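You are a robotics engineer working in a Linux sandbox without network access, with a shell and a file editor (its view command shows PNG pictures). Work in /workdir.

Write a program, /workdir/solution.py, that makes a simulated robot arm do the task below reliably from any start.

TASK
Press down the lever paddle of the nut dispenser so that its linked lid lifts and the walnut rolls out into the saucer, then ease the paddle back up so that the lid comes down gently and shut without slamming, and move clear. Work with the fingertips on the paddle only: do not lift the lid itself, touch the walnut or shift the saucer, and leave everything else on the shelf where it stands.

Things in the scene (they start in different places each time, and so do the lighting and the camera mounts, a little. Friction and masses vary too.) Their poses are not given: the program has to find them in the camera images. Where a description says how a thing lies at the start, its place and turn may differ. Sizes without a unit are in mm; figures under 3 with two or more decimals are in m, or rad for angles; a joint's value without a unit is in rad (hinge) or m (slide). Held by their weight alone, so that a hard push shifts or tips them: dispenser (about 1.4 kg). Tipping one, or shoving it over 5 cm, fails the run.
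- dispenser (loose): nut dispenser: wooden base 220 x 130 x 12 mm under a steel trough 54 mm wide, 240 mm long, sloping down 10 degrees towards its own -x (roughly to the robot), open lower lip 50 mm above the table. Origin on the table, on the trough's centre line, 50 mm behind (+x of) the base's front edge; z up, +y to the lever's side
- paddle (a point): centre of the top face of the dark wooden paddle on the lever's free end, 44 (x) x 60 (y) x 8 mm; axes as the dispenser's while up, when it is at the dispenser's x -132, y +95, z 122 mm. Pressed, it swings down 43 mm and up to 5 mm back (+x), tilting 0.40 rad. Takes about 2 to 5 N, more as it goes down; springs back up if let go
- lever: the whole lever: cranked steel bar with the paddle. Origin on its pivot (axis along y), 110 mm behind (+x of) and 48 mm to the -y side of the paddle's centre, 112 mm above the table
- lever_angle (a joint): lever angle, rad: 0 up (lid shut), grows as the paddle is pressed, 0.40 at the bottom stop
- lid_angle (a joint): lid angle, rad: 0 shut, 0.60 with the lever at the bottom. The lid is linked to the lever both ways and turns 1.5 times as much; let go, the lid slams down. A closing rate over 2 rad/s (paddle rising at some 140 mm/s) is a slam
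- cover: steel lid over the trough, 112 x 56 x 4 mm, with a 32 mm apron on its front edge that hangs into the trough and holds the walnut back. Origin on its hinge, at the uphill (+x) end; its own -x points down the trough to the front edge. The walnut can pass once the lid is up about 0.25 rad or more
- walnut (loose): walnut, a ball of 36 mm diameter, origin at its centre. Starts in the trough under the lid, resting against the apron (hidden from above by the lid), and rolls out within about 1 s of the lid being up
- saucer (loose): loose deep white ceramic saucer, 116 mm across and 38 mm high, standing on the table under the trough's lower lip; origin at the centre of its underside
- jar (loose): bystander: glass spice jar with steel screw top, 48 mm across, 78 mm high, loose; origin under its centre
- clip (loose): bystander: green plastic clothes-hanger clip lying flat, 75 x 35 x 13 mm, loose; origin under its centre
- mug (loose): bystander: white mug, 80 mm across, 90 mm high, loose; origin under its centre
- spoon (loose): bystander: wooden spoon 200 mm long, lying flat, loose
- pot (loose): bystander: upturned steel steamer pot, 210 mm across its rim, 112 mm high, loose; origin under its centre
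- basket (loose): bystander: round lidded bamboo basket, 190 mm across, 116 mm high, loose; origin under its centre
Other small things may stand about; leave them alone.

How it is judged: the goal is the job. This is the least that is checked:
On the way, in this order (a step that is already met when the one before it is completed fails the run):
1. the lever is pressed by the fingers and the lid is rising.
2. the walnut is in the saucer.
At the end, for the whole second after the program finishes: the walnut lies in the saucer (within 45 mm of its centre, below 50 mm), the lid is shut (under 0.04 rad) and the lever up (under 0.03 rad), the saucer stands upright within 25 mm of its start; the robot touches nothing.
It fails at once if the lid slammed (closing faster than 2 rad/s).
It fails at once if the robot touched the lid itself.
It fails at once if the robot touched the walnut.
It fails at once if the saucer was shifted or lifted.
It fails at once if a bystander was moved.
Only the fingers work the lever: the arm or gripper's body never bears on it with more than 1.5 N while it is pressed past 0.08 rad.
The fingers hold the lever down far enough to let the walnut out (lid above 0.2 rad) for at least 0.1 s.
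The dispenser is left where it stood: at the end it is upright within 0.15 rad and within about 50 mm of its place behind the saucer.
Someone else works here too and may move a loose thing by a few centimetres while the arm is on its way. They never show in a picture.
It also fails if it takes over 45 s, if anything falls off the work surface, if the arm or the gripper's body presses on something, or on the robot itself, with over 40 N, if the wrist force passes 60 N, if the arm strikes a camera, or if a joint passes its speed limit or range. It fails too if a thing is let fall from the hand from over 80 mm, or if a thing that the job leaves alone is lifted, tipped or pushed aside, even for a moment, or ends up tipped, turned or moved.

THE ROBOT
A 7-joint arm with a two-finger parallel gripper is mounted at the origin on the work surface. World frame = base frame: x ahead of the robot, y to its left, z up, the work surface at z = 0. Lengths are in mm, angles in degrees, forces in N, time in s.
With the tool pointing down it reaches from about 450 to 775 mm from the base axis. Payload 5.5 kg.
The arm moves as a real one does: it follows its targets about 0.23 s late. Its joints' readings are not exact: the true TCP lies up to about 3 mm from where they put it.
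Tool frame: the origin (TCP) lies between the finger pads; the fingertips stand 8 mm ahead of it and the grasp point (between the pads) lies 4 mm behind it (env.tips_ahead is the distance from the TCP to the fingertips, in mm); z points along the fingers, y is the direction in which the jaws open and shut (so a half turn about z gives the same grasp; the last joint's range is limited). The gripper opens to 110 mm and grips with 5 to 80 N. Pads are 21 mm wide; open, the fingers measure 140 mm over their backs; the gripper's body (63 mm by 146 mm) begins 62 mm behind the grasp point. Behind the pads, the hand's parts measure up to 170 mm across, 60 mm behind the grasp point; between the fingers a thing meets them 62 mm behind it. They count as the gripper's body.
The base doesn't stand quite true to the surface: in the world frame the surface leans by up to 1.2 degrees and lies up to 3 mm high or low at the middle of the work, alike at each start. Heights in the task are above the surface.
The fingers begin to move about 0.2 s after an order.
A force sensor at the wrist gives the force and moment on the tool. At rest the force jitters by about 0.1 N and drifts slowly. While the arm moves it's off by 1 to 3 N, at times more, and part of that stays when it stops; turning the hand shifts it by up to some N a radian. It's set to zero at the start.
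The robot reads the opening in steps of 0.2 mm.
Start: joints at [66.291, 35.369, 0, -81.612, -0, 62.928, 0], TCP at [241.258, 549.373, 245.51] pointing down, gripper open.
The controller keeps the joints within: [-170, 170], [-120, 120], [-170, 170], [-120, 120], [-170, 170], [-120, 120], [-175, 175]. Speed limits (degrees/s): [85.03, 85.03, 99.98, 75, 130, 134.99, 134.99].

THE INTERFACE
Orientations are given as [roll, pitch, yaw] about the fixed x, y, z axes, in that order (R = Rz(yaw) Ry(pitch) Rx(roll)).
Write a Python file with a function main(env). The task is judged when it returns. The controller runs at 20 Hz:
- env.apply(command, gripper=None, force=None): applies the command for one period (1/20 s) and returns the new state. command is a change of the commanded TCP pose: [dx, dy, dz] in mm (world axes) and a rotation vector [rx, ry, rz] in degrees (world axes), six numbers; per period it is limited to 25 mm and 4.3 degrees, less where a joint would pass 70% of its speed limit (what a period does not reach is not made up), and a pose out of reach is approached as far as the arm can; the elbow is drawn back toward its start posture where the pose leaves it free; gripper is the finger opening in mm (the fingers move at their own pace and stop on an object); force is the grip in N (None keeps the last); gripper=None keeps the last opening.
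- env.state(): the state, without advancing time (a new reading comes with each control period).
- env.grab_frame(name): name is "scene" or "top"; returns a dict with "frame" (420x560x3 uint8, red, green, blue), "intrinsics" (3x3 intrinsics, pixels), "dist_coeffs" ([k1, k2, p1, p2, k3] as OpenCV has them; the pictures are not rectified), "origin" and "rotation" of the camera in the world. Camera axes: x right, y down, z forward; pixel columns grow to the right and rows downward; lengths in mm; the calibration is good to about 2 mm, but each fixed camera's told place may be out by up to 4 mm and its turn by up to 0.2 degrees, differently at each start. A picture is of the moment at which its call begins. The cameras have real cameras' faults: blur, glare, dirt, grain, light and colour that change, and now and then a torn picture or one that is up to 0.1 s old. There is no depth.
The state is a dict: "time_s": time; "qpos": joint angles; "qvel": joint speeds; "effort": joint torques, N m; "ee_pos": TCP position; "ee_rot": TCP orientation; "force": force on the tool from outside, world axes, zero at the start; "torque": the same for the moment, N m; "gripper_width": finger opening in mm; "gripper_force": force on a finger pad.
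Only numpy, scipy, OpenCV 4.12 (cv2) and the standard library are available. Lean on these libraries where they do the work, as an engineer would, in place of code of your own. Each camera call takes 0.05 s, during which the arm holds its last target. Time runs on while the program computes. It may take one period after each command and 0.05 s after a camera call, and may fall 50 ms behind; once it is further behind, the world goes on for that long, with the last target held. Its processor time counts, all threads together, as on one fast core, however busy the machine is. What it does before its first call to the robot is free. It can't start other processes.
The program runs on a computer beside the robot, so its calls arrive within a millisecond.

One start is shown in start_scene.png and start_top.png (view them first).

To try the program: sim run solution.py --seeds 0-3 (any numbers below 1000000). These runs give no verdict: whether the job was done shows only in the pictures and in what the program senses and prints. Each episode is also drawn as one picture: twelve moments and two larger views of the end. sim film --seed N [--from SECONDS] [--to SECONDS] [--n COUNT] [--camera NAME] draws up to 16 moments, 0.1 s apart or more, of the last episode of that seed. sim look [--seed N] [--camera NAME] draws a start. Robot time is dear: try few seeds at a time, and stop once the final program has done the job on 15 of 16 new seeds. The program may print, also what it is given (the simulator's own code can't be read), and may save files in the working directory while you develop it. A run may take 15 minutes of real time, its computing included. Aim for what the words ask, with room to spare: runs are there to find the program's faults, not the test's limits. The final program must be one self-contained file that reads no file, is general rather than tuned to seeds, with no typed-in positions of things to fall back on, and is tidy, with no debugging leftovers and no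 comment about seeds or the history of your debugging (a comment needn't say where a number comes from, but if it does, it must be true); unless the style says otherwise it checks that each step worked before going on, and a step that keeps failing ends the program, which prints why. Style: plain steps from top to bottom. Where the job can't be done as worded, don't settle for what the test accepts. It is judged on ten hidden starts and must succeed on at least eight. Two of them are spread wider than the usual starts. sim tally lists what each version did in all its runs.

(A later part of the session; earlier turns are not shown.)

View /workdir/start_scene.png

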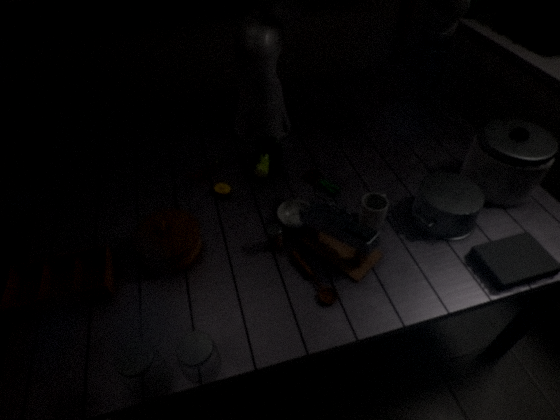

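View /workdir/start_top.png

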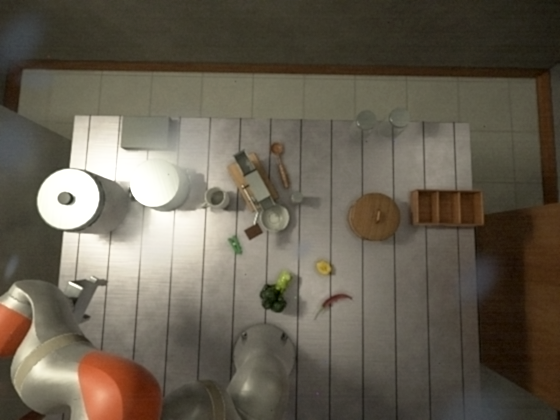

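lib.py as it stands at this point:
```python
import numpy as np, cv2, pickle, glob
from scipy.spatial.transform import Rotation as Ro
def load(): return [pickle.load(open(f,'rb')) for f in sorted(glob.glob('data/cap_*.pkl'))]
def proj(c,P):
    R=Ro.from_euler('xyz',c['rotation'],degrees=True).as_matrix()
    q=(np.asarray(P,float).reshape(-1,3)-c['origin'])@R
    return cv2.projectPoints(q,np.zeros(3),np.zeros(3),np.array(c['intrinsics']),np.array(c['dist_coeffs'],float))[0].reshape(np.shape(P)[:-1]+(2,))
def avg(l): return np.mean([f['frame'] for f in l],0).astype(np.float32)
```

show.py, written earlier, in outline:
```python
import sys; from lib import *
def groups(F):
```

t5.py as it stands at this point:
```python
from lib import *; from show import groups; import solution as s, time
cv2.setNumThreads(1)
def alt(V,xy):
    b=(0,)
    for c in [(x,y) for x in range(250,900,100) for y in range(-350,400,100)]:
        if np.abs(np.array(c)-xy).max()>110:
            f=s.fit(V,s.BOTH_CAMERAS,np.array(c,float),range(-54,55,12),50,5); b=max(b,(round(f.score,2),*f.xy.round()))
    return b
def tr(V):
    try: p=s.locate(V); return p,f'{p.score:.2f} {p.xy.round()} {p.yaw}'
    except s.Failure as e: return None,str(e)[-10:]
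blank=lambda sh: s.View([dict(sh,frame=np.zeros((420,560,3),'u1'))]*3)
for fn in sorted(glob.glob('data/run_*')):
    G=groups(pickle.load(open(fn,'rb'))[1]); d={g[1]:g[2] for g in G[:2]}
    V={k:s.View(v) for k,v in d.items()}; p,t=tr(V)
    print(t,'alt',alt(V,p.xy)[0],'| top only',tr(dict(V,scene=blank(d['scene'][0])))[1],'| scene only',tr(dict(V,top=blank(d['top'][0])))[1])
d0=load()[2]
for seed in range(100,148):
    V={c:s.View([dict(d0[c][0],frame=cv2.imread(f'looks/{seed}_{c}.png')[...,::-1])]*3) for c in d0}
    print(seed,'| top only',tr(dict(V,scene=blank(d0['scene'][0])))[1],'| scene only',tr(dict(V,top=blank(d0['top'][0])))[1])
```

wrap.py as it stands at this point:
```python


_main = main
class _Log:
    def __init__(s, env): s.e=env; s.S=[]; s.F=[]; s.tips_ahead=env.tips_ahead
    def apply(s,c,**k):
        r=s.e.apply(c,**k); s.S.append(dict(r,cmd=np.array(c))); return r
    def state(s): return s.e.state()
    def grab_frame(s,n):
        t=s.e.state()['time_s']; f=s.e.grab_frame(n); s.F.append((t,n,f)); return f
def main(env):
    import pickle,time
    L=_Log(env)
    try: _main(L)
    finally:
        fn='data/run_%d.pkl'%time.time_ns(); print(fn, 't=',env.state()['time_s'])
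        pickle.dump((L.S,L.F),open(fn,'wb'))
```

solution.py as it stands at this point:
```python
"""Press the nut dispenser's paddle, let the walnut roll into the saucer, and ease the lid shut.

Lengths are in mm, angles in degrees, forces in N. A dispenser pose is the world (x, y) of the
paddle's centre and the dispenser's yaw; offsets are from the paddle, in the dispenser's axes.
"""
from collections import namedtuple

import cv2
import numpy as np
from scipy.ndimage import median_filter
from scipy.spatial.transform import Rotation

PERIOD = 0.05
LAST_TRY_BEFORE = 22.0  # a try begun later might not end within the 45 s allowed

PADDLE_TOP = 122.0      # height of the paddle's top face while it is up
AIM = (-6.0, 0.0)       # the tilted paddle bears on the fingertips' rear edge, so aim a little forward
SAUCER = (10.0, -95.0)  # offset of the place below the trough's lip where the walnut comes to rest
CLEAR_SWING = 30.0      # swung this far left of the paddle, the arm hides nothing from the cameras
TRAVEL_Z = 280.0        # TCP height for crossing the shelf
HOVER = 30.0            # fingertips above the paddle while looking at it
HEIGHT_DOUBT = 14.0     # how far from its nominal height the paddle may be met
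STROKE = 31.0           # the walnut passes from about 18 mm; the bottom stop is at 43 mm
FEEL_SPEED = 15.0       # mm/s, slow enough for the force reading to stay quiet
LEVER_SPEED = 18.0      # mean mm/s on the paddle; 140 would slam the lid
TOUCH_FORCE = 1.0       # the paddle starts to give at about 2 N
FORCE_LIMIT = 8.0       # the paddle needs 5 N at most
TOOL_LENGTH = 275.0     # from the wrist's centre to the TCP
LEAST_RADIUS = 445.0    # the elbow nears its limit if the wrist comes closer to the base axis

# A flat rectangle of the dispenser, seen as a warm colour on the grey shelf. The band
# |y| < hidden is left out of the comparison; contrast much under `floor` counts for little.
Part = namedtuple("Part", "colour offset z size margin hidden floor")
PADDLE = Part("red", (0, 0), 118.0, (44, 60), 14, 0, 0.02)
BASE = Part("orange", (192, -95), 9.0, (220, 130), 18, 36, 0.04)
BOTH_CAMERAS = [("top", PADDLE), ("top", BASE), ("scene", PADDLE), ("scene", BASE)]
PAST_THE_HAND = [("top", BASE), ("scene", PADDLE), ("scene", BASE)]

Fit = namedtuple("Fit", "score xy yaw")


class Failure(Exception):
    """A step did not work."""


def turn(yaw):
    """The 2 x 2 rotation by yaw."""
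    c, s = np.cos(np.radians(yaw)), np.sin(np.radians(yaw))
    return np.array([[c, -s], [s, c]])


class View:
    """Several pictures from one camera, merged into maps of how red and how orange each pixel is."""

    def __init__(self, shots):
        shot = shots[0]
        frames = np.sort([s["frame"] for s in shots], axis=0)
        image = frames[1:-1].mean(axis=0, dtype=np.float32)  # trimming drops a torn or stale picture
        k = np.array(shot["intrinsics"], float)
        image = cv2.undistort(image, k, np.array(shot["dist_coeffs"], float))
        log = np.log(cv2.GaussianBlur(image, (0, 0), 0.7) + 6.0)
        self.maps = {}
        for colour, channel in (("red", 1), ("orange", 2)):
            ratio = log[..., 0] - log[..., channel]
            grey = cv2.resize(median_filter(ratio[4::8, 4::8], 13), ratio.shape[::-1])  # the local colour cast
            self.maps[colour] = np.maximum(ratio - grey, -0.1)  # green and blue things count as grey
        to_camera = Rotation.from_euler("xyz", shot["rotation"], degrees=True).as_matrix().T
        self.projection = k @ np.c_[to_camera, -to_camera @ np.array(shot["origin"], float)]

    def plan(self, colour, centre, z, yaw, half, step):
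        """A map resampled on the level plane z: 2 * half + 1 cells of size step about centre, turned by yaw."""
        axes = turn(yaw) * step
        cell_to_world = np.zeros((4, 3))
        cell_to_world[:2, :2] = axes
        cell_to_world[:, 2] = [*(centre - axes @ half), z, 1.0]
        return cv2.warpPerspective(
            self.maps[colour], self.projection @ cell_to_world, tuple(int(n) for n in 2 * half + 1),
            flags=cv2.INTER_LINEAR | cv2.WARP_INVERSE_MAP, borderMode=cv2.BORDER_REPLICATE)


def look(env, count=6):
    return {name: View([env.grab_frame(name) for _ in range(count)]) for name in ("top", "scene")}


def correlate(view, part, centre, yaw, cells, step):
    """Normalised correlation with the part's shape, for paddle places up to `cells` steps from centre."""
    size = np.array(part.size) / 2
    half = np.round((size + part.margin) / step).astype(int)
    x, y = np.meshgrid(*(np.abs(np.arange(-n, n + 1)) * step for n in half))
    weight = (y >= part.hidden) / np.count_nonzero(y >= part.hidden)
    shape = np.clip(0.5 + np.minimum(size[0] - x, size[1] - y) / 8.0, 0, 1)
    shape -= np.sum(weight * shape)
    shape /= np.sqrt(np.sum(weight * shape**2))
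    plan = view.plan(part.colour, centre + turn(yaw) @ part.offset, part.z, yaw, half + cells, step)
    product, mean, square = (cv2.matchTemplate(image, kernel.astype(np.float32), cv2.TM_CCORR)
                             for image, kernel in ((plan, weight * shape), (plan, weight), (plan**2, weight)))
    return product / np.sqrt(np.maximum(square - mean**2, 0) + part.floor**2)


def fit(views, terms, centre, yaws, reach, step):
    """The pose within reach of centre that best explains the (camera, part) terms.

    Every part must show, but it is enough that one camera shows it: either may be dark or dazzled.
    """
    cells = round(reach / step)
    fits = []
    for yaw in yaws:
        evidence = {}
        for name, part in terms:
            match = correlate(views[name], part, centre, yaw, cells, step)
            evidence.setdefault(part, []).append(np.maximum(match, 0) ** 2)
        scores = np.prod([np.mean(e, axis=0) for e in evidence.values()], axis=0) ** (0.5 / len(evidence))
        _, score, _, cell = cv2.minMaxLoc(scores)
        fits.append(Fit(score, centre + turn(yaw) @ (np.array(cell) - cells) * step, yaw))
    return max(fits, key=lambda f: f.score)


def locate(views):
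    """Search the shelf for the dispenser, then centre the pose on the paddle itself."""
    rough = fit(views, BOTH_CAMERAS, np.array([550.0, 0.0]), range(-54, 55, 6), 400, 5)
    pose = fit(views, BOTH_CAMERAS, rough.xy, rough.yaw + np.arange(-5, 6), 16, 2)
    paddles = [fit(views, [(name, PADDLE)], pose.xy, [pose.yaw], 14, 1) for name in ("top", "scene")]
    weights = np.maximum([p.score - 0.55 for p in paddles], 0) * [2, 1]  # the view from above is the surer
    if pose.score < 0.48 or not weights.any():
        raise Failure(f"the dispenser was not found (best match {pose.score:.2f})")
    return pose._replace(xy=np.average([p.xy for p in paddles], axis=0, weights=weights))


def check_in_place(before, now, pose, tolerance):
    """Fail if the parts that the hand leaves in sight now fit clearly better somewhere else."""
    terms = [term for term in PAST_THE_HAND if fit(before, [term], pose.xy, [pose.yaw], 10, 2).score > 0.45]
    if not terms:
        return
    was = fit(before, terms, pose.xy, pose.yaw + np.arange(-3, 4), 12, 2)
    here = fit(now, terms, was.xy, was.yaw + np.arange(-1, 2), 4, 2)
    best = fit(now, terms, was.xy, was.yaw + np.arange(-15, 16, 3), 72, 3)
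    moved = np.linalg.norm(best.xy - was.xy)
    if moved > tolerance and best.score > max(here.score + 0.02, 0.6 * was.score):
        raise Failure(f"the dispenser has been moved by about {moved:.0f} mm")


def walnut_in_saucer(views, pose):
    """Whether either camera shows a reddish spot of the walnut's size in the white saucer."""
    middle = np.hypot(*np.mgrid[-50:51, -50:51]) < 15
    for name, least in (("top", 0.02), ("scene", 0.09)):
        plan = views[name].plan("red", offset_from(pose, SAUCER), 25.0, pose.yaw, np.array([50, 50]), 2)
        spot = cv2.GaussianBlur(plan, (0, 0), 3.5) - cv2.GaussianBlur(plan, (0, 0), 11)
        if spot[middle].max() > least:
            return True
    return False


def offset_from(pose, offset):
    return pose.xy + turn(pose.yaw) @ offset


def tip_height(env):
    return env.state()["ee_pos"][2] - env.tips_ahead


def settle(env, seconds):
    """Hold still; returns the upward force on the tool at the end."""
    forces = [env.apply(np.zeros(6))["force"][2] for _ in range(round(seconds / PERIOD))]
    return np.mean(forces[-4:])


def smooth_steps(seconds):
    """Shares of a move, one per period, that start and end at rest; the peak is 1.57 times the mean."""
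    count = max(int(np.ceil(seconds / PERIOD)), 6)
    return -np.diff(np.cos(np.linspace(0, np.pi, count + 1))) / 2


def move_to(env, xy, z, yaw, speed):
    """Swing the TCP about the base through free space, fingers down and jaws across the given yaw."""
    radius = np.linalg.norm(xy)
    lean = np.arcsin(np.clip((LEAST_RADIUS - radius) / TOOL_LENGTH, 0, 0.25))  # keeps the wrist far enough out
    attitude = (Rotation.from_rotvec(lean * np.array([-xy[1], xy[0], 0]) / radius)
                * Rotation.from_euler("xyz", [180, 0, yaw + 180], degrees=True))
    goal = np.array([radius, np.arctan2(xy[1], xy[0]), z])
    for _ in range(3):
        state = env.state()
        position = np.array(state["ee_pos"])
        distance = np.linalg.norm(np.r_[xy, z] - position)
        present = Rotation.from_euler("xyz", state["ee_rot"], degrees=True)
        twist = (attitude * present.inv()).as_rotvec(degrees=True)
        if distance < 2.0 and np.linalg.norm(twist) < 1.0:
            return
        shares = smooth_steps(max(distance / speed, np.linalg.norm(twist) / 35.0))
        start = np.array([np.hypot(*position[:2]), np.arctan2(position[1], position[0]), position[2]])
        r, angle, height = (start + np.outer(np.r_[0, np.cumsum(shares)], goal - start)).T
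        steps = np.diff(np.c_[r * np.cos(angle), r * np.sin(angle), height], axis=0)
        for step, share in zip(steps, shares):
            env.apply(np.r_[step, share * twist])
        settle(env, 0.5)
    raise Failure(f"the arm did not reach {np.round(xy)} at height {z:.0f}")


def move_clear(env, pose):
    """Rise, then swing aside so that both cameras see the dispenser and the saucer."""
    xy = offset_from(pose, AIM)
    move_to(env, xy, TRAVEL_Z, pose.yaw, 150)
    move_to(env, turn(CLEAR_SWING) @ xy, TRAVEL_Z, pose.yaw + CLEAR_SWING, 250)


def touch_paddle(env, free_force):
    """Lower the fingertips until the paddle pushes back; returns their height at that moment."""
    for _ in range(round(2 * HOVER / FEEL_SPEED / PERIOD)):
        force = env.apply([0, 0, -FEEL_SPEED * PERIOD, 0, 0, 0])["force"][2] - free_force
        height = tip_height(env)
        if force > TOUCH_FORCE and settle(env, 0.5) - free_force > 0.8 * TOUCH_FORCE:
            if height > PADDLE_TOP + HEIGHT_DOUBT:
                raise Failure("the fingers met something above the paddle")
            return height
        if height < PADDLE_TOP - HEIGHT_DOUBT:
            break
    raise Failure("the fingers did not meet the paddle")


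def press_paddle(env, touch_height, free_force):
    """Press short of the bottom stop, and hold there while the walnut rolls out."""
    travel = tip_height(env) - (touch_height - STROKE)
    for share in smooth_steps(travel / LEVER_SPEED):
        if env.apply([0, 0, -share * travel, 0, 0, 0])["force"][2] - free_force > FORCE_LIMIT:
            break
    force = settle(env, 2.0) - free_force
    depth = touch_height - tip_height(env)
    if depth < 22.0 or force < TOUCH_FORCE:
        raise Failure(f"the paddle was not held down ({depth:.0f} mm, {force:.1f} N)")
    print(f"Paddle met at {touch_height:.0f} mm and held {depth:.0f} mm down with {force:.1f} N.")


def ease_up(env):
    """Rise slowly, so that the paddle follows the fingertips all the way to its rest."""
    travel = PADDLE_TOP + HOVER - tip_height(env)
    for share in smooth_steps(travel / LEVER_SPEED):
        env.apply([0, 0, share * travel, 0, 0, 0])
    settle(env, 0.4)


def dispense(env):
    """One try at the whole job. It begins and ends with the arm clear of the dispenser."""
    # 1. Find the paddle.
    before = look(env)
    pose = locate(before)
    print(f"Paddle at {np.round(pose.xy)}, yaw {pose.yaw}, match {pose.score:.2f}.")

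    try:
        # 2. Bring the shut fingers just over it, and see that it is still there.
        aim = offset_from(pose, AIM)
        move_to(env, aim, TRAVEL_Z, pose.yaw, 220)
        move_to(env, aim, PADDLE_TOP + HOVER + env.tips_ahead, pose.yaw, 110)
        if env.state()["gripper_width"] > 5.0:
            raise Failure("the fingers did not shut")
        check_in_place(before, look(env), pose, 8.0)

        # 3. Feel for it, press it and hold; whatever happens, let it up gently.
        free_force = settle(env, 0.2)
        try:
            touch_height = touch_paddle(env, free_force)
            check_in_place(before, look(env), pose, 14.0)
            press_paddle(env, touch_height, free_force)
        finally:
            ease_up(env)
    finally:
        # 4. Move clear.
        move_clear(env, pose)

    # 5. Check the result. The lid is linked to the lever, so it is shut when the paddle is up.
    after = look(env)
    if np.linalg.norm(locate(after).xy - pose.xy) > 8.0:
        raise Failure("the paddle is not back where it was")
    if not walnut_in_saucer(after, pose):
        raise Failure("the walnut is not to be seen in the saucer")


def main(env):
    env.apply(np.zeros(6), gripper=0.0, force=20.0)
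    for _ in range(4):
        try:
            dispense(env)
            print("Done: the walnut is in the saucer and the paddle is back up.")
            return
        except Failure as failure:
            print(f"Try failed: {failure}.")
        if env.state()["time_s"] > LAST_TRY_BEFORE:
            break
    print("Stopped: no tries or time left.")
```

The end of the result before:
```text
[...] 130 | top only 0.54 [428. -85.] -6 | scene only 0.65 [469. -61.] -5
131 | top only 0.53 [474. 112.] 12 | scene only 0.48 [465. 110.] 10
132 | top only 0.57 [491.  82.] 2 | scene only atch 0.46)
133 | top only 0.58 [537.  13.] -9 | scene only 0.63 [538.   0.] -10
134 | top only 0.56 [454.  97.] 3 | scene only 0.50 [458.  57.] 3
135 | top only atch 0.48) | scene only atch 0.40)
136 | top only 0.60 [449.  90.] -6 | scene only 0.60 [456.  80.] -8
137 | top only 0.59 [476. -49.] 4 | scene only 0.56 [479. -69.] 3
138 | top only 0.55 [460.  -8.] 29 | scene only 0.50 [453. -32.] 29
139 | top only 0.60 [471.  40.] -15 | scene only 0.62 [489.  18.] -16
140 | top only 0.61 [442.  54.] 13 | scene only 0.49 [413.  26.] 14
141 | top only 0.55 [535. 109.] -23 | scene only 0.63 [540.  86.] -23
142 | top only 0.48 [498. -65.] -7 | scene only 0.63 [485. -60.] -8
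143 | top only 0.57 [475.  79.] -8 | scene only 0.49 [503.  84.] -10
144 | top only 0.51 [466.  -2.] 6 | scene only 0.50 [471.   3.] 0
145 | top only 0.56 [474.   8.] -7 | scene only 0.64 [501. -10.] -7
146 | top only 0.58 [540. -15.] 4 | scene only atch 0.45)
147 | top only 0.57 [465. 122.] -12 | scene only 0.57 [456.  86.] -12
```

```bash
cd /workdir; cp solution.py v2.py; for k in 1.2 1.4; do sed "s/ratio = log\[..., 0\] - log\[..., channel\]/ratio = log[..., 0] - ($k if channel==1 else 1)*log[..., channel]/" v2.py > var${k/./}.py; sed "s/import solution as s/import var${k/./} as s/" t5.py > t5_$k.py; python3 t5_$k.py > o$k.txt & done; wait; for k in 1.2 1.4; do head -8 o$k.txt; grep -E "^(100|102|104|105|116|125|127|128|129|135|142|144|109|143|103) " o$k.txt; done
```

```text
0.79 [546.  73.] -25 alt 0.4 | top only 0.52 [547.  72.] -25 | scene only 0.60 [544.  74.] -25
0.75 [514. 182.] 1 alt 0.56 | top only 0.58 [513. 182.] 1 | scene only 0.49 [516. 181.] 0
0.84 [465.  23.] -12 alt 0.44 | top only 0.59 [465.  23.] -12 | scene only 0.60 [465.  24.] -12
0.73 [501. 102.] 1 alt 0.39 | top only 0.56 [504. 101.] 1 | scene only 0.50 [495. 103.] 0
0.81 [531.  98.] -18 alt 0.42 | top only 0.56 [534.  98.] -18 | scene only 0.62 [524. 100.] -18
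0.76 [486.  68.] 3 alt 0.46 | top only 0.61 [488.  68.] 3 | scene only atch 0.47)
0.65 [448.  70.] 3 alt 0.47 | top only 0.60 [448.  70.] 3 | scene only atch 0.37)
0.83 [500. 148.] -15 alt 0.44 | top only 0.56 [502. 147.] -15 | scene only 0.62 [497. 149.] -15
100 | top only 0.53 [522. 231.] -14 | scene only atch 0.47)
102 | top only 0.57 [541. 172.] -17 | scene only atch 0.35)
103 | top only 0.53 [490.  86.] 12 | scene only atch 0.46)
104 | top only 0.60 [498.  76.] -25 | scene only atch 0.37)
105 | top only 0.55 [488. 183.] -9 | scene only 0.49 [467. 189.] -13
109 | top only 0.59 [431. 112.] 10 | scene only atch 0.45)
116 | top only atch 0.31) | scene only 0.50 [474. 115.] -2
125 | top only 0.55 [523.  38.] 16 | scene only 0.52 [528.  15.] 18
127 | top only 0.58 [425.  -3.] 30 | scene only atch 0.42)
128 | top only 0.59 [454. 123.] -14 | scene only atch 0.38)
129 | top only 0.55 [424. -47.] 19 | scene only atch 0.30)
135 | top only 0.49 [ 404. -153.] 22 | scene only atch 0.41)
142 | top only 0.49 [498. -65.] -7 | scene only 0.65 [486. -62.] -7
143 | top only 0.58 [475.  79.] -8 | scene only 0.53 [507.  82.] -9
144 | top only 0.57 [466.  -1.] 6 | scene only 0.51 [471.   3.] 0
0.79 [546.  73.] -25 alt 0.41 | top only 0.53 [548.  72.] -25 | scene only 0.60 [544.  74.] -25
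0.76 [514. 182.] 0 alt 0.57 | top only 0.59 [513. 183.] 1 | scene only 0.49 [516. 181.] 0
0.83 [465.  23.] -12 alt 0.44 | top only 0.59 [465.  23.] -12 | scene only 0.59 [465.  24.] -11
0.74 [501. 102.] 1 alt 0.4 | top only 0.56 [504. 101.] 1 | scene only 0.50 [496. 103.] 0
0.81 [531.  98.] -18 alt 0.42 | top only 0.56 [534.  98.] -18 | scene only 0.62 [524. 100.] -18
0.76 [486.  68.] 3 alt 0.44 | top only 0.61 [488.  68.] 3 | scene only atch 0.47)
0.65 [448.  70.] 3 alt 0.46 | top only 0.60 [448.  70.] 3 | scene only atch 0.37)
0.84 [500. 148.] -15 alt 0.44 | top only 0.57 [502. 147.] -15 | scene only 0.62 [497. 149.] -15
100 | top only 0.53 [522. 231.] -14 | scene only atch 0.48)
102 | top only 0.57 [541. 172.] -17 | scene only atch 0.38)
103 | top only 0.53 [490.  87.] 12 | scene only atch 0.45)
104 | top only 0.60 [498.  76.] -25 | scene only atch 0.36)
105 | top only 0.56 [488. 185.] -9 | scene only 0.49 [468. 189.] -13
109 | top only 0.59 [432. 112.] 10 | scene only atch 0.45)
116 | top only atch 0.31) | scene only 0.50 [474. 115.] -2
125 | top only 0.56 [523.  38.] 16 | scene only 0.52 [528.  15.] 18
127 | top only 0.58 [425.  -3.] 30 | scene only atch 0.43)
128 | top only 0.59 [454. 123.] -14 | scene only atch 0.40)
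129 | top only 0.55 [424. -47.] 20 | scene only atch 0.31)
135 | top only 0.49 [ 404. -153.] 22 | scene only atch 0.41)
142 | top only 0.49 [498. -65.] -7 | scene only 0.65 [487. -62.] -7
143 | top only 0.58 [476.  79.] -8 | scene only 0.53 [507.  82.] -9
144 | top only 0.58 [466.  -1.] 6 | scene only 0.51 [471.   3.] 0
```

```bash
cd /workdir; rm var*.py t5_* o1*; python3 - <<'E'
s=open('solution.py').read()
def rep(a,b):
    global s
    assert s.count(a)==1,a
    s=s.replace(a,b)
rep('''        for colour, channel in (("red", 1), ("orange", 2)):
            ratio = log[..., 0] - log[..., channel]
''','''        for colour, mix in COLOURS.items():
            ratio = log @ np.float32(mix)
''')
rep('''# A flat rectangle''','''# Weights on the logarithms of red, green and blue. Brown is red that is also dark.
COLOURS = {"red": (1, -1, 0), "brown": (1, -1.2, 0), "orange": (1, 0, -1)}

# A flat rectangle''')
rep('PADDLE = Part("red"','PADDLE = Part("brown"')
rep('merged into maps of how red and how orange each pixel is.','merged into a map for each of the COLOURS.')
open('solution.py','w').write(s)
E
cat solution.py wrap.py > dev.py; sim run dev.py --seeds 7,116,129,135
```

```text
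seed 7: ran (21.65 s, 0.45 s of it while the program computed)
  peaks (forces smoothed over 0.04 s; joint_speed as a share of its limit): {'wrist_N': 3.37, 'joint_speed': 0.33}
  printed:
    Paddle at [448.  70.], yaw 3, match 0.65.
    Paddle met at 123 mm and held 31 mm down with 2.7 N.
    Done: the walnut is in the saucer and the paddle is back up.
    data/run_1799215377413776797.pkl t= 20.35
seed 116: ran (21.52 s, 0.33 s of it while the program computed)
  peaks (forces smoothed over 0.04 s; joint_speed as a share of its limit): {'wrist_N': 3.97, 'joint_speed': 0.34}
  printed:
    Paddle at [521. 131.], yaw -5, match 0.60.
    Paddle met at 124 mm and held 31 mm down with 3.1 N.
    Done: the walnut is in the saucer and the paddle is back up.
    data/run_1799215376093582413.pkl t= 20.225
seed 129: ran (24.94 s, 0.64 s of it while the program computed)
  peaks (forces smoothed over 0.04 s; joint_speed as a share of its limit): {'wrist_N': 2.36, 'joint_speed': 0.36}
  printed:
    Paddle at [431. -30.], yaw 20, match 0.62.
    Try failed: the dispenser has been moved by about 39 mm.
    Paddle at [431. -29.], yaw 20, match 0.62.
    Try failed: the dispenser has been moved by about 36 mm.
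    Paddle at [431. -29.], yaw 20, match 0.62.
    Try failed: the dispenser has been moved by about 36 mm.
    Stopped: no tries or time left.
    data/run_1799215389704910304.pkl t= 23.6417
seed 135: ran (22.82 s, 0.47 s of it while the program computed)
  peaks (forces smoothed over 0.04 s; joint_speed as a share of its limit): {'wrist_N': 3.59, 'joint_speed': 0.39}
  printed:
    Paddle at [ 413. -136.], yaw 21, match 0.59.
    Paddle met at 120 mm and held 31 mm down with 2.7 N.
    Done: the walnut is in the saucer and the paddle is back up.
    data/run_1799215377293369279.pkl t= 21.5167
seed 7 drawn, picture: /workdir/pics/film_18_7.png
seed 116 drawn, picture: /workdir/pics/film_18_116.png
seed 129 drawn, picture: /workdir/pics/film_18_129.png
seed 135 drawn, picture: /workdir/pics/film_18_135.png
4 run
```

```bash
cd /workdir; python3 show.py 4; cat > t6.py <<'E'
from lib import *; from show import groups; import solution as s
for fn in sorted(glob.glob('data/run_*'))[-4:]:
    G=groups(pickle.load(open(fn,'rb'))[1]); V=[{g[1]:s.View(g[2]) for g in G[i:i+2]} for i in range(0,6,2)]
    p=s.locate(V[0]); print(p)
    for t in s.PAST_THE_HAND:
        print('  ',t[0],t[1].colour,*[(lambda f:f'{f.score:.2f} {(f.xy-p.xy).round()} {f.yaw}')(s.fit(v,[t],p.xy,p.yaw+np.arange(-15,16,3),72,3)) for v in V],sep=' | ')
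E
python3 t6.py
```

View /workdir/pics/z.png

```text
Fit(score=0.6007723212242126, xy=array([521.19242006, 130.84606111]), yaw=np.int64(-5))
   | top | orange | 0.32 [ 47. -70.] -11 | 0.32 [ 47. -70.] -11 | 0.32 [ 47. -70.] -11
   | scene | brown | 0.96 [ 0. -6.] 1 | 0.95 [ 2. -6.] -5 | 0.89 [ 8. -7.] -8
   | scene | orange | 0.58 [ 6. -4.] -5 | 0.57 [ 6. -4.] -5 | 0.56 [ 6. -4.] -5
Fit(score=0.5905044674873352, xy=array([ 412.77111909, -135.55263135]), yaw=np.int64(21))
   | top | orange | 0.52 [-3. -1.] 21 | 0.46 [ 65. -57.] 15 | 0.45 [ 62. -58.] 15
   | scene | brown | 0.75 [4. 5.] 27 | 0.66 [4. 5.] 27 | 0.73 [7. 6.] 21
   | scene | orange | 0.47 [26. 65.] 9 | 0.47 [26. 65.] 9 | 0.47 [26. 65.] 9
Fit(score=0.6463299989700317, xy=array([448.41773495,  69.70442177]), yaw=np.int64(3))
   | top | orange | 0.78 [-3. -0.] 3 | 0.75 [-3. -0.] 3 | 0.74 [-3. -0.] 3
   | scene | brown | 0.57 [23. 83.] 18 | 0.50 [-85. -55.] -12 | 0.56 [ 27. -73.] -12
   | scene | orange | 0.51 [41. 31.] -3 | 0.51 [41. 31.] -3 | 0.50 [46. 40.] -6
Fit(score=0.61946040391922, xy=array([430.81302627, -30.42010036]), yaw=np.int64(20))
   | top | orange | 0.65 [ 5. 14.] 17 | 0.57 [ 40. -61.] 14 | 0.64 [ 5. 14.] 17
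   | scene | brown | 0.58 [-8. 57.] 29 | 0.48 [-84.  57.] 11 | 0.48 [-41.  12.] 35
   | scene | orange | 0.54 [17.  6.] 20 | 0.54 [17.  6.] 20 | 0.54 [17.  6.] 20
```

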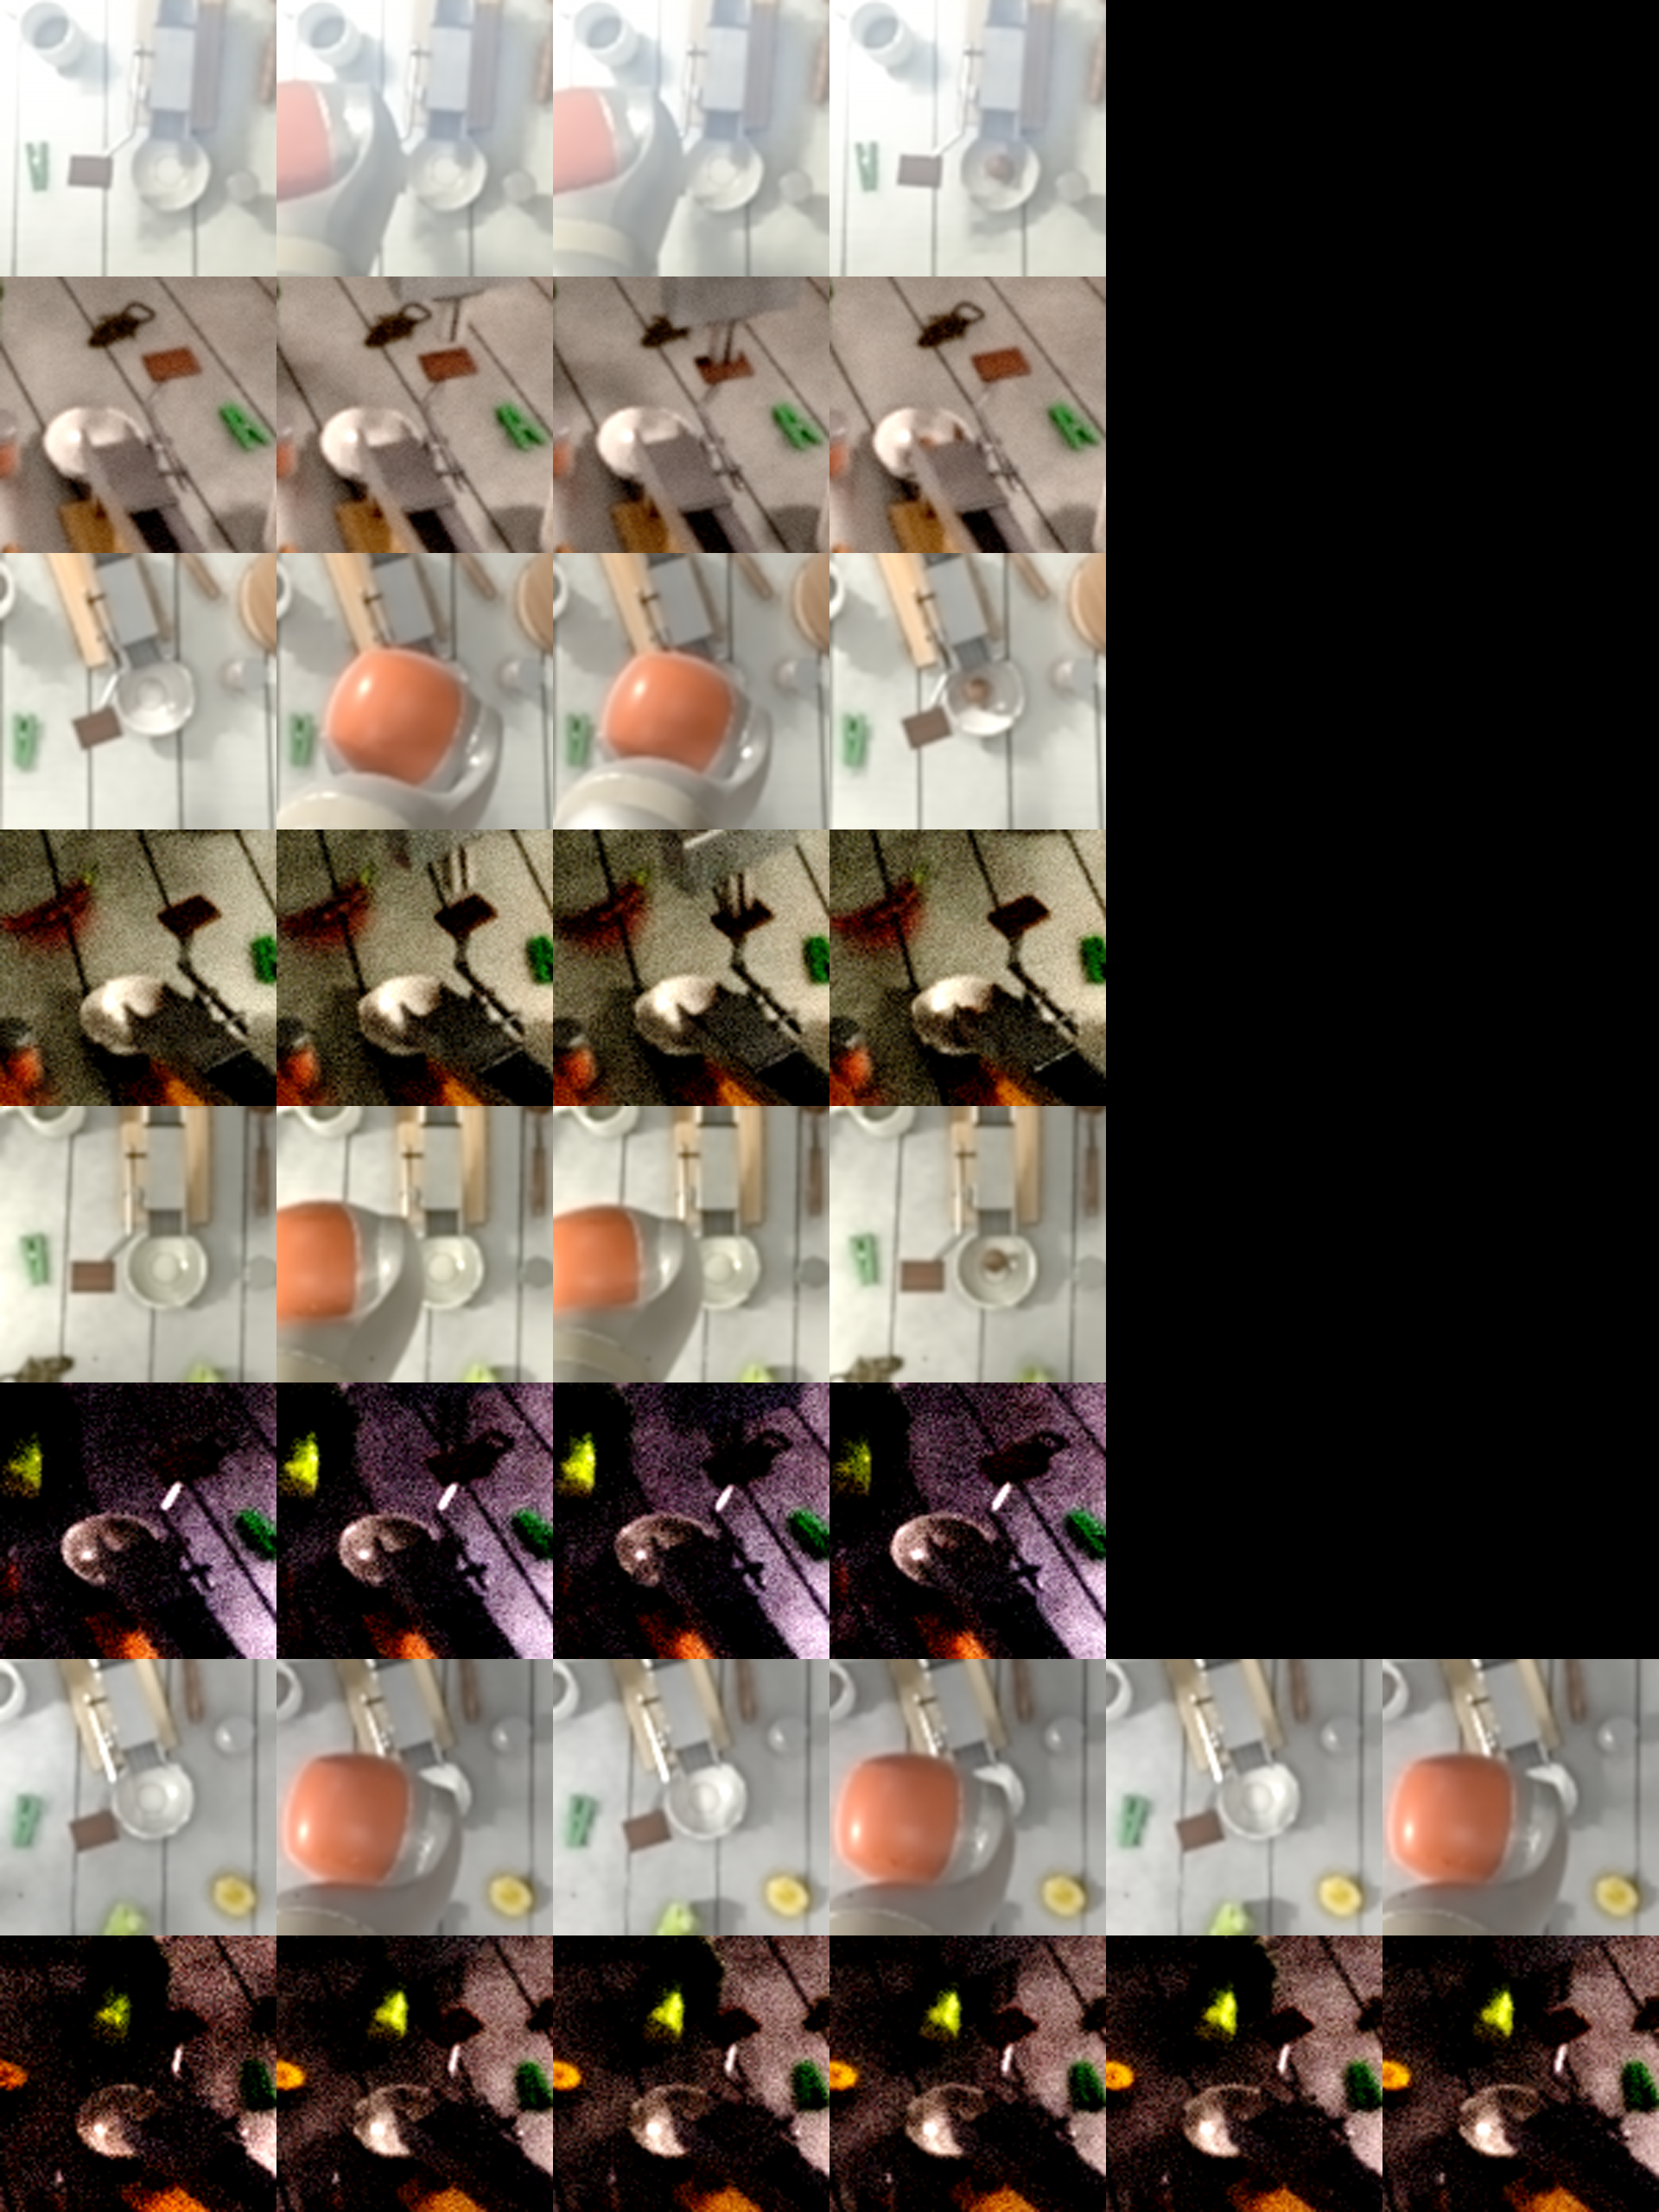

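```bash
cd /workdir; python3 - <<'E'
s=open('solution.py').read()
def rep(a,b):
    global s
    assert s.count(a)==1,a
    s=s.replace(a,b)
def between(a,b,new):
    global s
    i=s.index(a); j=s.index(b,i) if b else len(s); s=s[:i]+new+s[j:]
rep('PAST_THE_HAND = [("top", BASE), ("scene", PADDLE), ("scene", BASE)]\n','')
rep('CLEAR_SWING =','REAR = (225.0, -95.0)   # offset of the dispenser\'s rear half, which stays in sight past the hand\nCLEAR_SWING =')
rep('''        self.maps = {}
''','''        light = log.mean(axis=2)
        self.maps = {"detail": light - cv2.GaussianBlur(light, (0, 0), 4)}
''')
rep('merged into a map for each of the COLOURS.','merged into maps of fine detail and of each of the COLOURS.')
between('def check_in_place','def walnut_in','''def rear_match(before, now, pose):
    """Where the dispenser's rear half, as it looked before, shows best now: the score and the shift."""
    half, cells, step = np.array([38, 32]), 35, 2
    scores = 0
    for name in before:
        then, around = (views[name].plan("detail", offset_from(pose, REAR), 50.0, pose.yaw, size, step)
                        for views, size in ((before, half), (now, half + cells)))
        scores += cv2.matchTemplate(around, then, cv2.TM_CCOEFF_NORMED) / len(before)
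    _, score, _, cell = cv2.minMaxLoc(scores)
    return score, np.linalg.norm(np.array(cell) - cells) * step


def check_in_place(env, before, pose):
    score, shift = rear_match(before, look(env), pose)
    if shift > 4.0 or score < 0.55:
        raise Failure(f"the dispenser has been moved (shift {shift:.0f} mm, match {score:.2f})")


''')
rep('check_in_place(before, look(env), pose, 8.0)','check_in_place(env, before, pose)')
rep('check_in_place(before, look(env), pose, 14.0)','check_in_place(env, before, pose)')
open('solution.py','w').write(s)
E
cat > t7.py <<'E'
from lib import *; from show import groups; import solution as s, copy
def moved(V,p,d,a):
    # whole-picture stand-in for a shifted / turned dispenser
    W={}
    for k,v in V.items():
        w=copy.copy(v); o=s.offset_from(p,(132,-95)); M=np.eye(4); M[:2,:2]=s.turn(a); M[:2,3]=o-s.turn(a)@o+d
        w.projection=v.projection@M; W[k]=w
    return W
for fn in sorted(glob.glob('data/run_*')):
    G=groups(pickle.load(open(fn,'rb'))[1]); V=[{g[1]:s.View(g[2]) for g in G[i:i+2]} for i in range(0,6,2)]
    p=s.locate(V[0]); f=lambda r:'%.2f/%.0f'%r
    print(p.xy.round(),[f(s.rear_match(V[0],v,p)) for v in V[1:]],[f(s.rear_match({k:V[0][k]},V[2],p)) for k in V[0]],'moved',[f(s.rear_match(V[0],moved(V[1],p,d,a),p)) for d,a in(((8,0),0),((0,8),0),((30,-20),0),((0,0),4),((0,0),12))])
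E
python3 t7.py
```

```text
[546.  73.] ['0.99/0', '0.99/0'] ['0.99/0', '0.99/0'] moved ['0.99/9', '0.99/9', '0.99/36', '0.88/4', '0.56/12']
[514. 182.] ['0.99/0', '0.99/0'] ['1.00/0', '0.99/0'] moved ['0.99/8', '0.99/8', '0.99/36', '0.90/6', '0.55/15']
[465.  23.] ['1.00/0', '0.99/0'] ['0.99/0', '0.99/0'] moved ['1.00/8', '1.00/8', '0.99/37', '0.89/6', '0.52/12']
[501. 102.] ['0.99/0', '0.99/0'] ['1.00/0', '0.99/0'] moved ['0.99/8', '0.99/8', '0.99/36', '0.87/8', '0.47/27']
[531.  98.] ['0.99/0', '0.99/0'] ['1.00/0', '0.99/0'] moved ['0.99/8', '0.99/8', '0.99/35', '0.88/8', '0.45/24']
[486.  68.] ['0.99/0', '0.99/0'] ['0.99/0', '0.99/0'] moved ['0.99/8', '0.99/8', '0.99/36', '0.91/6', '0.54/16']
[448.  70.] ['0.99/0', '0.99/0'] ['1.00/0', '0.97/0'] moved ['0.98/8', '0.99/8', '0.98/37', '0.90/8', '0.50/22']
[500. 148.] ['0.91/0', '0.93/0'] ['0.89/0', '0.96/0'] moved ['0.91/8', '0.91/8', '0.91/36', '0.82/4', '0.46/10']
[521. 131.] ['1.00/0', '0.99/0'] ['1.00/0', '0.99/0'] moved ['0.99/8', '0.99/8', '0.99/37', '0.91/6', '0.54/14']
[ 413. -136.] ['0.99/0', '0.99/0'] ['1.00/0', '0.98/0'] moved ['0.98/8', '0.98/8', '0.98/36', '0.89/8', '0.50/24']
[448.  70.] ['0.99/0', '0.99/0'] ['1.00/0', '0.98/0'] moved ['0.99/8', '0.99/8', '0.98/37', '0.90/8', '0.50/22']
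[431. -30.] ['0.98/0', '0.98/0'] ['1.00/0', '0.97/0'] moved ['0.97/8', '0.98/8', '0.97/37', '0.90/8', '0.53/26']
```

```bash
cd /workdir; python3 - <<'E'
s=open('solution.py').read()
def rep(a,b):
    global s
    assert s.count(a)==1,a
    s=s.replace(a,b)
rep('''def rear_match(before, now, pose):
    """Where the dispenser's rear half, as it looked before, shows best now: the score and the shift."""
''','''def check_in_place(before, now, pose):
    """Fail unless the dispenser's rear half looks as it did before, and in the same place."""
''')
rep('''    return score, np.linalg.norm(np.array(cell) - cells) * step


def check_in_place(env, before, pose):
    score, shift = rear_match(before, look(env), pose)
    if shift > 4.0 or score < 0.55:''','''    shift = np.linalg.norm(np.array(cell) - cells) * step
    if shift > 3.0 or score < 0.55:''')
s=s.replace('check_in_place(env, before, pose)','check_in_place(before, look(env), pose)')
s=s.replace('def plan(self, colour,','def plan(self, kind,').replace('self.maps[colour], self.projection','self.maps[kind], self.projection')
open('solution.py','w').write(s)
E
cat solution.py wrap.py > dev.py
sed 's/s.F.append((t,n,f)); return f/f=dict(f,origin=np.array(f["origin"])+([20,-22,0] if t<1 else 0)); s.F.append((t,n,f)); return f/' dev.py > dev_shift.py
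sim run dev_shift.py --seeds 129; sim film --seed 129 --from 21 --to 27 --n 8; cat solution.py
```

```text
seed 129: ran (29.42 s, 0.53 s of it while the program computed)
  peaks (forces smoothed over 0.04 s; joint_speed as a share of its limit): {'wrist_N': 4.33, 'joint_speed': 0.36}
  printed:
    Paddle at [451. -53.], yaw 20, match 0.62.
    Try failed: the dispenser has been moved (shift 30 mm, match 0.98).
    Paddle at [431. -30.], yaw 20, match 0.62.
    Paddle met at 122 mm and held 31 mm down with 3.2 N.
    Done: the walnut is in the saucer and the paddle is back up.
    data/run_1799215528653105086.pkl t= 28.075
seed 129 drawn, picture: /workdir/pics/film_19_129.png
1 run
picture: /workdir/pics/part_0_129.png
"""Press the nut dispenser's paddle, let the walnut roll into the saucer, and ease the lid shut.

Lengths are in mm, angles in degrees, forces in N. A dispenser pose is the world (x, y) of the
paddle's centre and the dispenser's yaw; offsets are from the paddle, in the dispenser's axes.
"""
from collections import namedtuple

import cv2
import numpy as np
from scipy.ndimage import median_filter
from scipy.spatial.transform import Rotation

PERIOD = 0.05
LAST_TRY_BEFORE = 22.0  # a try begun later might not end within the 45 s allowed

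PADDLE_TOP = 122.0      # height of the paddle's top face while it is up
AIM = (-6.0, 0.0)       # the tilted paddle bears on the fingertips' rear edge, so aim a little forward
SAUCER = (10.0, -95.0)  # offset of the place below the trough's lip where the walnut comes to rest
REAR = (225.0, -95.0)   # offset of the dispenser's rear half, which stays in sight past the hand
CLEAR_SWING = 30.0      # swung this far left of the paddle, the arm hides nothing from the cameras
TRAVEL_Z = 280.0        # TCP height for crossing the shelf
HOVER = 30.0            # fingertips above the paddle while looking at it
HEIGHT_DOUBT = 14.0     # how far from its nominal height the paddle may be met
STROKE = 31.0           # the walnut passes from about 18 mm; the bottom stop is at 43 mm
FEEL_SPEED = 15.0       # mm/s, slow enough for the force reading to stay quiet
LEVER_SPEED = 18.0      # mean mm/s on the paddle; 140 would slam the lid
TOUCH_FORCE = 1.0       # the paddle starts to give at about 2 N
FORCE_LIMIT = 8.0       # the paddle needs 5 N at most
TOOL_LENGTH = 275.0     # from the wrist's centre to the TCP
LEAST_RADIUS = 445.0    # the elbow nears its limit if the wrist comes closer to the base axis

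# Weights on the logarithms of red, green and blue. Brown is red that is also dark.
COLOURS = {"red": (1, -1, 0), "brown": (1, -1.2, 0), "orange": (1, 0, -1)}

# A flat rectangle of the dispenser, seen as a warm colour on the grey shelf. The band
# |y| < hidden is left out of the comparison; contrast much under `floor` counts for little.
Part = namedtuple("Part", "colour offset z size margin hidden floor")
PADDLE = Part("brown", (0, 0), 118.0, (44, 60), 14, 0, 0.02)
BASE = Part("orange", (192, -95), 9.0, (220, 130), 18, 36, 0.04)
BOTH_CAMERAS = [("top", PADDLE), ("top", BASE), ("scene", PADDLE), ("scene", BASE)]

Fit = namedtuple("Fit", "score xy yaw")


class Failure(Exception):
    """A step did not work."""


def turn(yaw):
    """The 2 x 2 rotation by yaw."""
    c, s = np.cos(np.radians(yaw)), np.sin(np.radians(yaw))
    return np.array([[c, -s], [s, c]])


class View:
    """Several pictures from one camera, merged into maps of fine detail and of each of the COLOURS."""

    def __init__(self, shots):
        shot = shots[0]
        frames = np.sort([s["frame"] for s in shots], axis=0)
        image = frames[1:-1].mean(axis=0, dtype=np.float32)  # trimming drops a torn or stale picture
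        k = np.array(shot["intrinsics"], float)
        image = cv2.undistort(image, k, np.array(shot["dist_coeffs"], float))
        log = np.log(cv2.GaussianBlur(image, (0, 0), 0.7) + 6.0)
        light = log.mean(axis=2)
        self.maps = {"detail": light - cv2.GaussianBlur(light, (0, 0), 4)}
        for colour, mix in COLOURS.items():
            ratio = log @ np.float32(mix)
            grey = cv2.resize(median_filter(ratio[4::8, 4::8], 13), ratio.shape[::-1])  # the local colour cast
            self.maps[colour] = np.maximum(ratio - grey, -0.1)  # green and blue things count as grey
        to_camera = Rotation.from_euler("xyz", shot["rotation"], degrees=True).as_matrix().T
        self.projection = k @ np.c_[to_camera, -to_camera @ np.array(shot["origin"], float)]

    def plan(self, kind, centre, z, yaw, half, step):
        """A map resampled on the level plane z: 2 * half + 1 cells of size step about centre, turned by yaw."""
        axes = turn(yaw) * step
        cell_to_world = np.zeros((4, 3))
        cell_to_world[:2, :2] = axes
        cell_to_world[:, 2] = [*(centre - axes @ half), z, 1.0]
        return cv2.warpPerspective(
            self.maps[kind], self.projection @ cell_to_world, tuple(int(n) for n in 2 * half + 1),
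            flags=cv2.INTER_LINEAR | cv2.WARP_INVERSE_MAP, borderMode=cv2.BORDER_REPLICATE)


def look(env, count=6):
    return {name: View([env.grab_frame(name) for _ in range(count)]) for name in ("top", "scene")}


def correlate(view, part, centre, yaw, cells, step):
    """Normalised correlation with the part's shape, for paddle places up to `cells` steps from centre."""
    size = np.array(part.size) / 2
    half = np.round((size + part.margin) / step).astype(int)
    x, y = np.meshgrid(*(np.abs(np.arange(-n, n + 1)) * step for n in half))
    weight = (y >= part.hidden) / np.count_nonzero(y >= part.hidden)
    shape = np.clip(0.5 + np.minimum(size[0] - x, size[1] - y) / 8.0, 0, 1)
    shape -= np.sum(weight * shape)
    shape /= np.sqrt(np.sum(weight * shape**2))
    plan = view.plan(part.colour, centre + turn(yaw) @ part.offset, part.z, yaw, half + cells, step)
    product, mean, square = (cv2.matchTemplate(image, kernel.astype(np.float32), cv2.TM_CCORR)
                             for image, kernel in ((plan, weight * shape), (plan, weight), (plan**2, weight)))
    return product / np.sqrt(np.maximum(square - mean**2, 0) + part.floor**2)


def fit(views, terms, centre, yaws, reach, step):
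    """The pose within reach of centre that best explains the (camera, part) terms.

    Every part must show, but it is enough that one camera shows it: either may be dark or dazzled.
    """
    cells = round(reach / step)
    fits = []
    for yaw in yaws:
        evidence = {}
        for name, part in terms:
            match = correlate(views[name], part, centre, yaw, cells, step)
            evidence.setdefault(part, []).append(np.maximum(match, 0) ** 2)
        scores = np.prod([np.mean(e, axis=0) for e in evidence.values()], axis=0) ** (0.5 / len(evidence))
        _, score, _, cell = cv2.minMaxLoc(scores)
        fits.append(Fit(score, centre + turn(yaw) @ (np.array(cell) - cells) * step, yaw))
    return max(fits, key=lambda f: f.score)


def locate(views):
    """Search the shelf for the dispenser, then centre the pose on the paddle itself."""
    rough = fit(views, BOTH_CAMERAS, np.array([550.0, 0.0]), range(-54, 55, 6), 400, 5)
    pose = fit(views, BOTH_CAMERAS, rough.xy, rough.yaw + np.arange(-5, 6), 16, 2)
    paddles = [fit(views, [(name, PADDLE)], pose.xy, [pose.yaw], 14, 1) for name in ("top", "scene")]
    weights = np.maximum([p.score - 0.55 for p in paddles], 0) * [2, 1]  # the view from above is the surer
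    if pose.score < 0.48 or not weights.any():
        raise Failure(f"the dispenser was not found (best match {pose.score:.2f})")
    return pose._replace(xy=np.average([p.xy for p in paddles], axis=0, weights=weights))


def check_in_place(before, now, pose):
    """Fail unless the dispenser's rear half looks as it did before, and in the same place."""
    half, cells, step = np.array([38, 32]), 35, 2
    scores = 0
    for name in before:
        then, around = (views[name].plan("detail", offset_from(pose, REAR), 50.0, pose.yaw, size, step)
                        for views, size in ((before, half), (now, half + cells)))
        scores += cv2.matchTemplate(around, then, cv2.TM_CCOEFF_NORMED) / len(before)
    _, score, _, cell = cv2.minMaxLoc(scores)
    shift = np.linalg.norm(np.array(cell) - cells) * step
    if shift > 3.0 or score < 0.55:
        raise Failure(f"the dispenser has been moved (shift {shift:.0f} mm, match {score:.2f})")


def walnut_in_saucer(views, pose):
    """Whether either camera shows a reddish spot of the walnut's size in the white saucer."""
    middle = np.hypot(*np.mgrid[-50:51, -50:51]) < 15
    for name, least in (("top", 0.02), ("scene", 0.09)):
        plan = views[name].plan("red", offset_from(pose, SAUCER), 25.0, pose.yaw, np.array([50, 50]), 2)
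        spot = cv2.GaussianBlur(plan, (0, 0), 3.5) - cv2.GaussianBlur(plan, (0, 0), 11)
        if spot[middle].max() > least:
            return True
    return False


def offset_from(pose, offset):
    return pose.xy + turn(pose.yaw) @ offset


def tip_height(env):
    return env.state()["ee_pos"][2] - env.tips_ahead


def settle(env, seconds):
    """Hold still; returns the upward force on the tool at the end."""
    forces = [env.apply(np.zeros(6))["force"][2] for _ in range(round(seconds / PERIOD))]
    return np.mean(forces[-4:])


def smooth_steps(seconds):
    """Shares of a move, one per period, that start and end at rest; the peak is 1.57 times the mean."""
    count = max(int(np.ceil(seconds / PERIOD)), 6)
    return -np.diff(np.cos(np.linspace(0, np.pi, count + 1))) / 2


def move_to(env, xy, z, yaw, speed):
    """Swing the TCP about the base through free space, fingers down and jaws across the given yaw."""
    radius = np.linalg.norm(xy)
    lean = np.arcsin(np.clip((LEAST_RADIUS - radius) / TOOL_LENGTH, 0, 0.25))  # keeps the wrist far enough out
    attitude = (Rotation.from_rotvec(lean * np.array([-xy[1], xy[0], 0]) / radius)
                * Rotation.from_euler("xyz", [180, 0, yaw + 180], degrees=True))
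    goal = np.array([radius, np.arctan2(xy[1], xy[0]), z])
    for _ in range(3):
        state = env.state()
        position = np.array(state["ee_pos"])
        distance = np.linalg.norm(np.r_[xy, z] - position)
        present = Rotation.from_euler("xyz", state["ee_rot"], degrees=True)
        twist = (attitude * present.inv()).as_rotvec(degrees=True)
        if distance < 2.0 and np.linalg.norm(twist) < 1.0:
            return
        shares = smooth_steps(max(distance / speed, np.linalg.norm(twist) / 35.0))
        start = np.array([np.hypot(*position[:2]), np.arctan2(position[1], position[0]), position[2]])
        r, angle, height = (start + np.outer(np.r_[0, np.cumsum(shares)], goal - start)).T
        steps = np.diff(np.c_[r * np.cos(angle), r * np.sin(angle), height], axis=0)
        for step, share in zip(steps, shares):
            env.apply(np.r_[step, share * twist])
        settle(env, 0.5)
    raise Failure(f"the arm did not reach {np.round(xy)} at height {z:.0f}")


def move_clear(env, pose):
    """Rise, then swing aside so that both cameras see the dispenser and the saucer."""
    xy = offset_from(pose, AIM)
    move_to(env, xy, TRAVEL_Z, pose.yaw, 150)
    move_to(env, turn(CLEAR_SWING) @ xy, TRAVEL_Z, pose.yaw + CLEAR_SWING, 250)


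def touch_paddle(env, free_force):
    """Lower the fingertips until the paddle pushes back; returns their height at that moment."""
    for _ in range(round(2 * HOVER / FEEL_SPEED / PERIOD)):
        force = env.apply([0, 0, -FEEL_SPEED * PERIOD, 0, 0, 0])["force"][2] - free_force
        height = tip_height(env)
        if force > TOUCH_FORCE and settle(env, 0.5) - free_force > 0.8 * TOUCH_FORCE:
            if height > PADDLE_TOP + HEIGHT_DOUBT:
                raise Failure("the fingers met something above the paddle")
            return height
        if height < PADDLE_TOP - HEIGHT_DOUBT:
            break
    raise Failure("the fingers did not meet the paddle")


def press_paddle(env, touch_height, free_force):
    """Press short of the bottom stop, and hold there while the walnut rolls out."""
    travel = tip_height(env) - (touch_height - STROKE)
    for share in smooth_steps(travel / LEVER_SPEED):
        if env.apply([0, 0, -share * travel, 0, 0, 0])["force"][2] - free_force > FORCE_LIMIT:
            break
    force = settle(env, 2.0) - free_force
    depth = touch_height - tip_height(env)
    if depth < 22.0 or force < TOUCH_FORCE:
        raise Failure(f"the paddle was not held down ({depth:.0f} mm, {force:.1f} N)")
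    print(f"Paddle met at {touch_height:.0f} mm and held {depth:.0f} mm down with {force:.1f} N.")


def ease_up(env):
    """Rise slowly, so that the paddle follows the fingertips all the way to its rest."""
    travel = PADDLE_TOP + HOVER - tip_height(env)
    for share in smooth_steps(travel / LEVER_SPEED):
        env.apply([0, 0, share * travel, 0, 0, 0])
    settle(env, 0.4)


def dispense(env):
    """One try at the whole job. It begins and ends with the arm clear of the dispenser."""
    # 1. Find the paddle.
    before = look(env)
    pose = locate(before)
    print(f"Paddle at {np.round(pose.xy)}, yaw {pose.yaw}, match {pose.score:.2f}.")

    try:
        # 2. Bring the shut fingers just over it, and see that it is still there.
        aim = offset_from(pose, AIM)
        move_to(env, aim, TRAVEL_Z, pose.yaw, 220)
        move_to(env, aim, PADDLE_TOP + HOVER + env.tips_ahead, pose.yaw, 110)
        if env.state()["gripper_width"] > 5.0:
            raise Failure("the fingers did not shut")
        check_in_place(before, look(env), pose)

        # 3. Feel for it, press it and hold; whatever happens, let it up gently.
        free_force = settle(env, 0.2)
        try:
            touch_height = touch_paddle(env, free_force)
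            check_in_place(before, look(env), pose)
            press_paddle(env, touch_height, free_force)
        finally:
            ease_up(env)
    finally:
        # 4. Move clear.
        move_clear(env, pose)

    # 5. Check the result. The lid is linked to the lever, so it is shut when the paddle is up.
    after = look(env)
    if np.linalg.norm(locate(after).xy - pose.xy) > 8.0:
        raise Failure("the paddle is not back where it was")
    if not walnut_in_saucer(after, pose):
        raise Failure("the walnut is not to be seen in the saucer")


def main(env):
    env.apply(np.zeros(6), gripper=0.0, force=20.0)
    for _ in range(4):
        try:
            dispense(env)
            print("Done: the walnut is in the saucer and the paddle is back up.")
            return
        except Failure as failure:
            print(f"Try failed: {failure}.")
        if env.state()["time_s"] > LAST_TRY_BEFORE:
            break
    print("Stopped: no tries or time left.")
```

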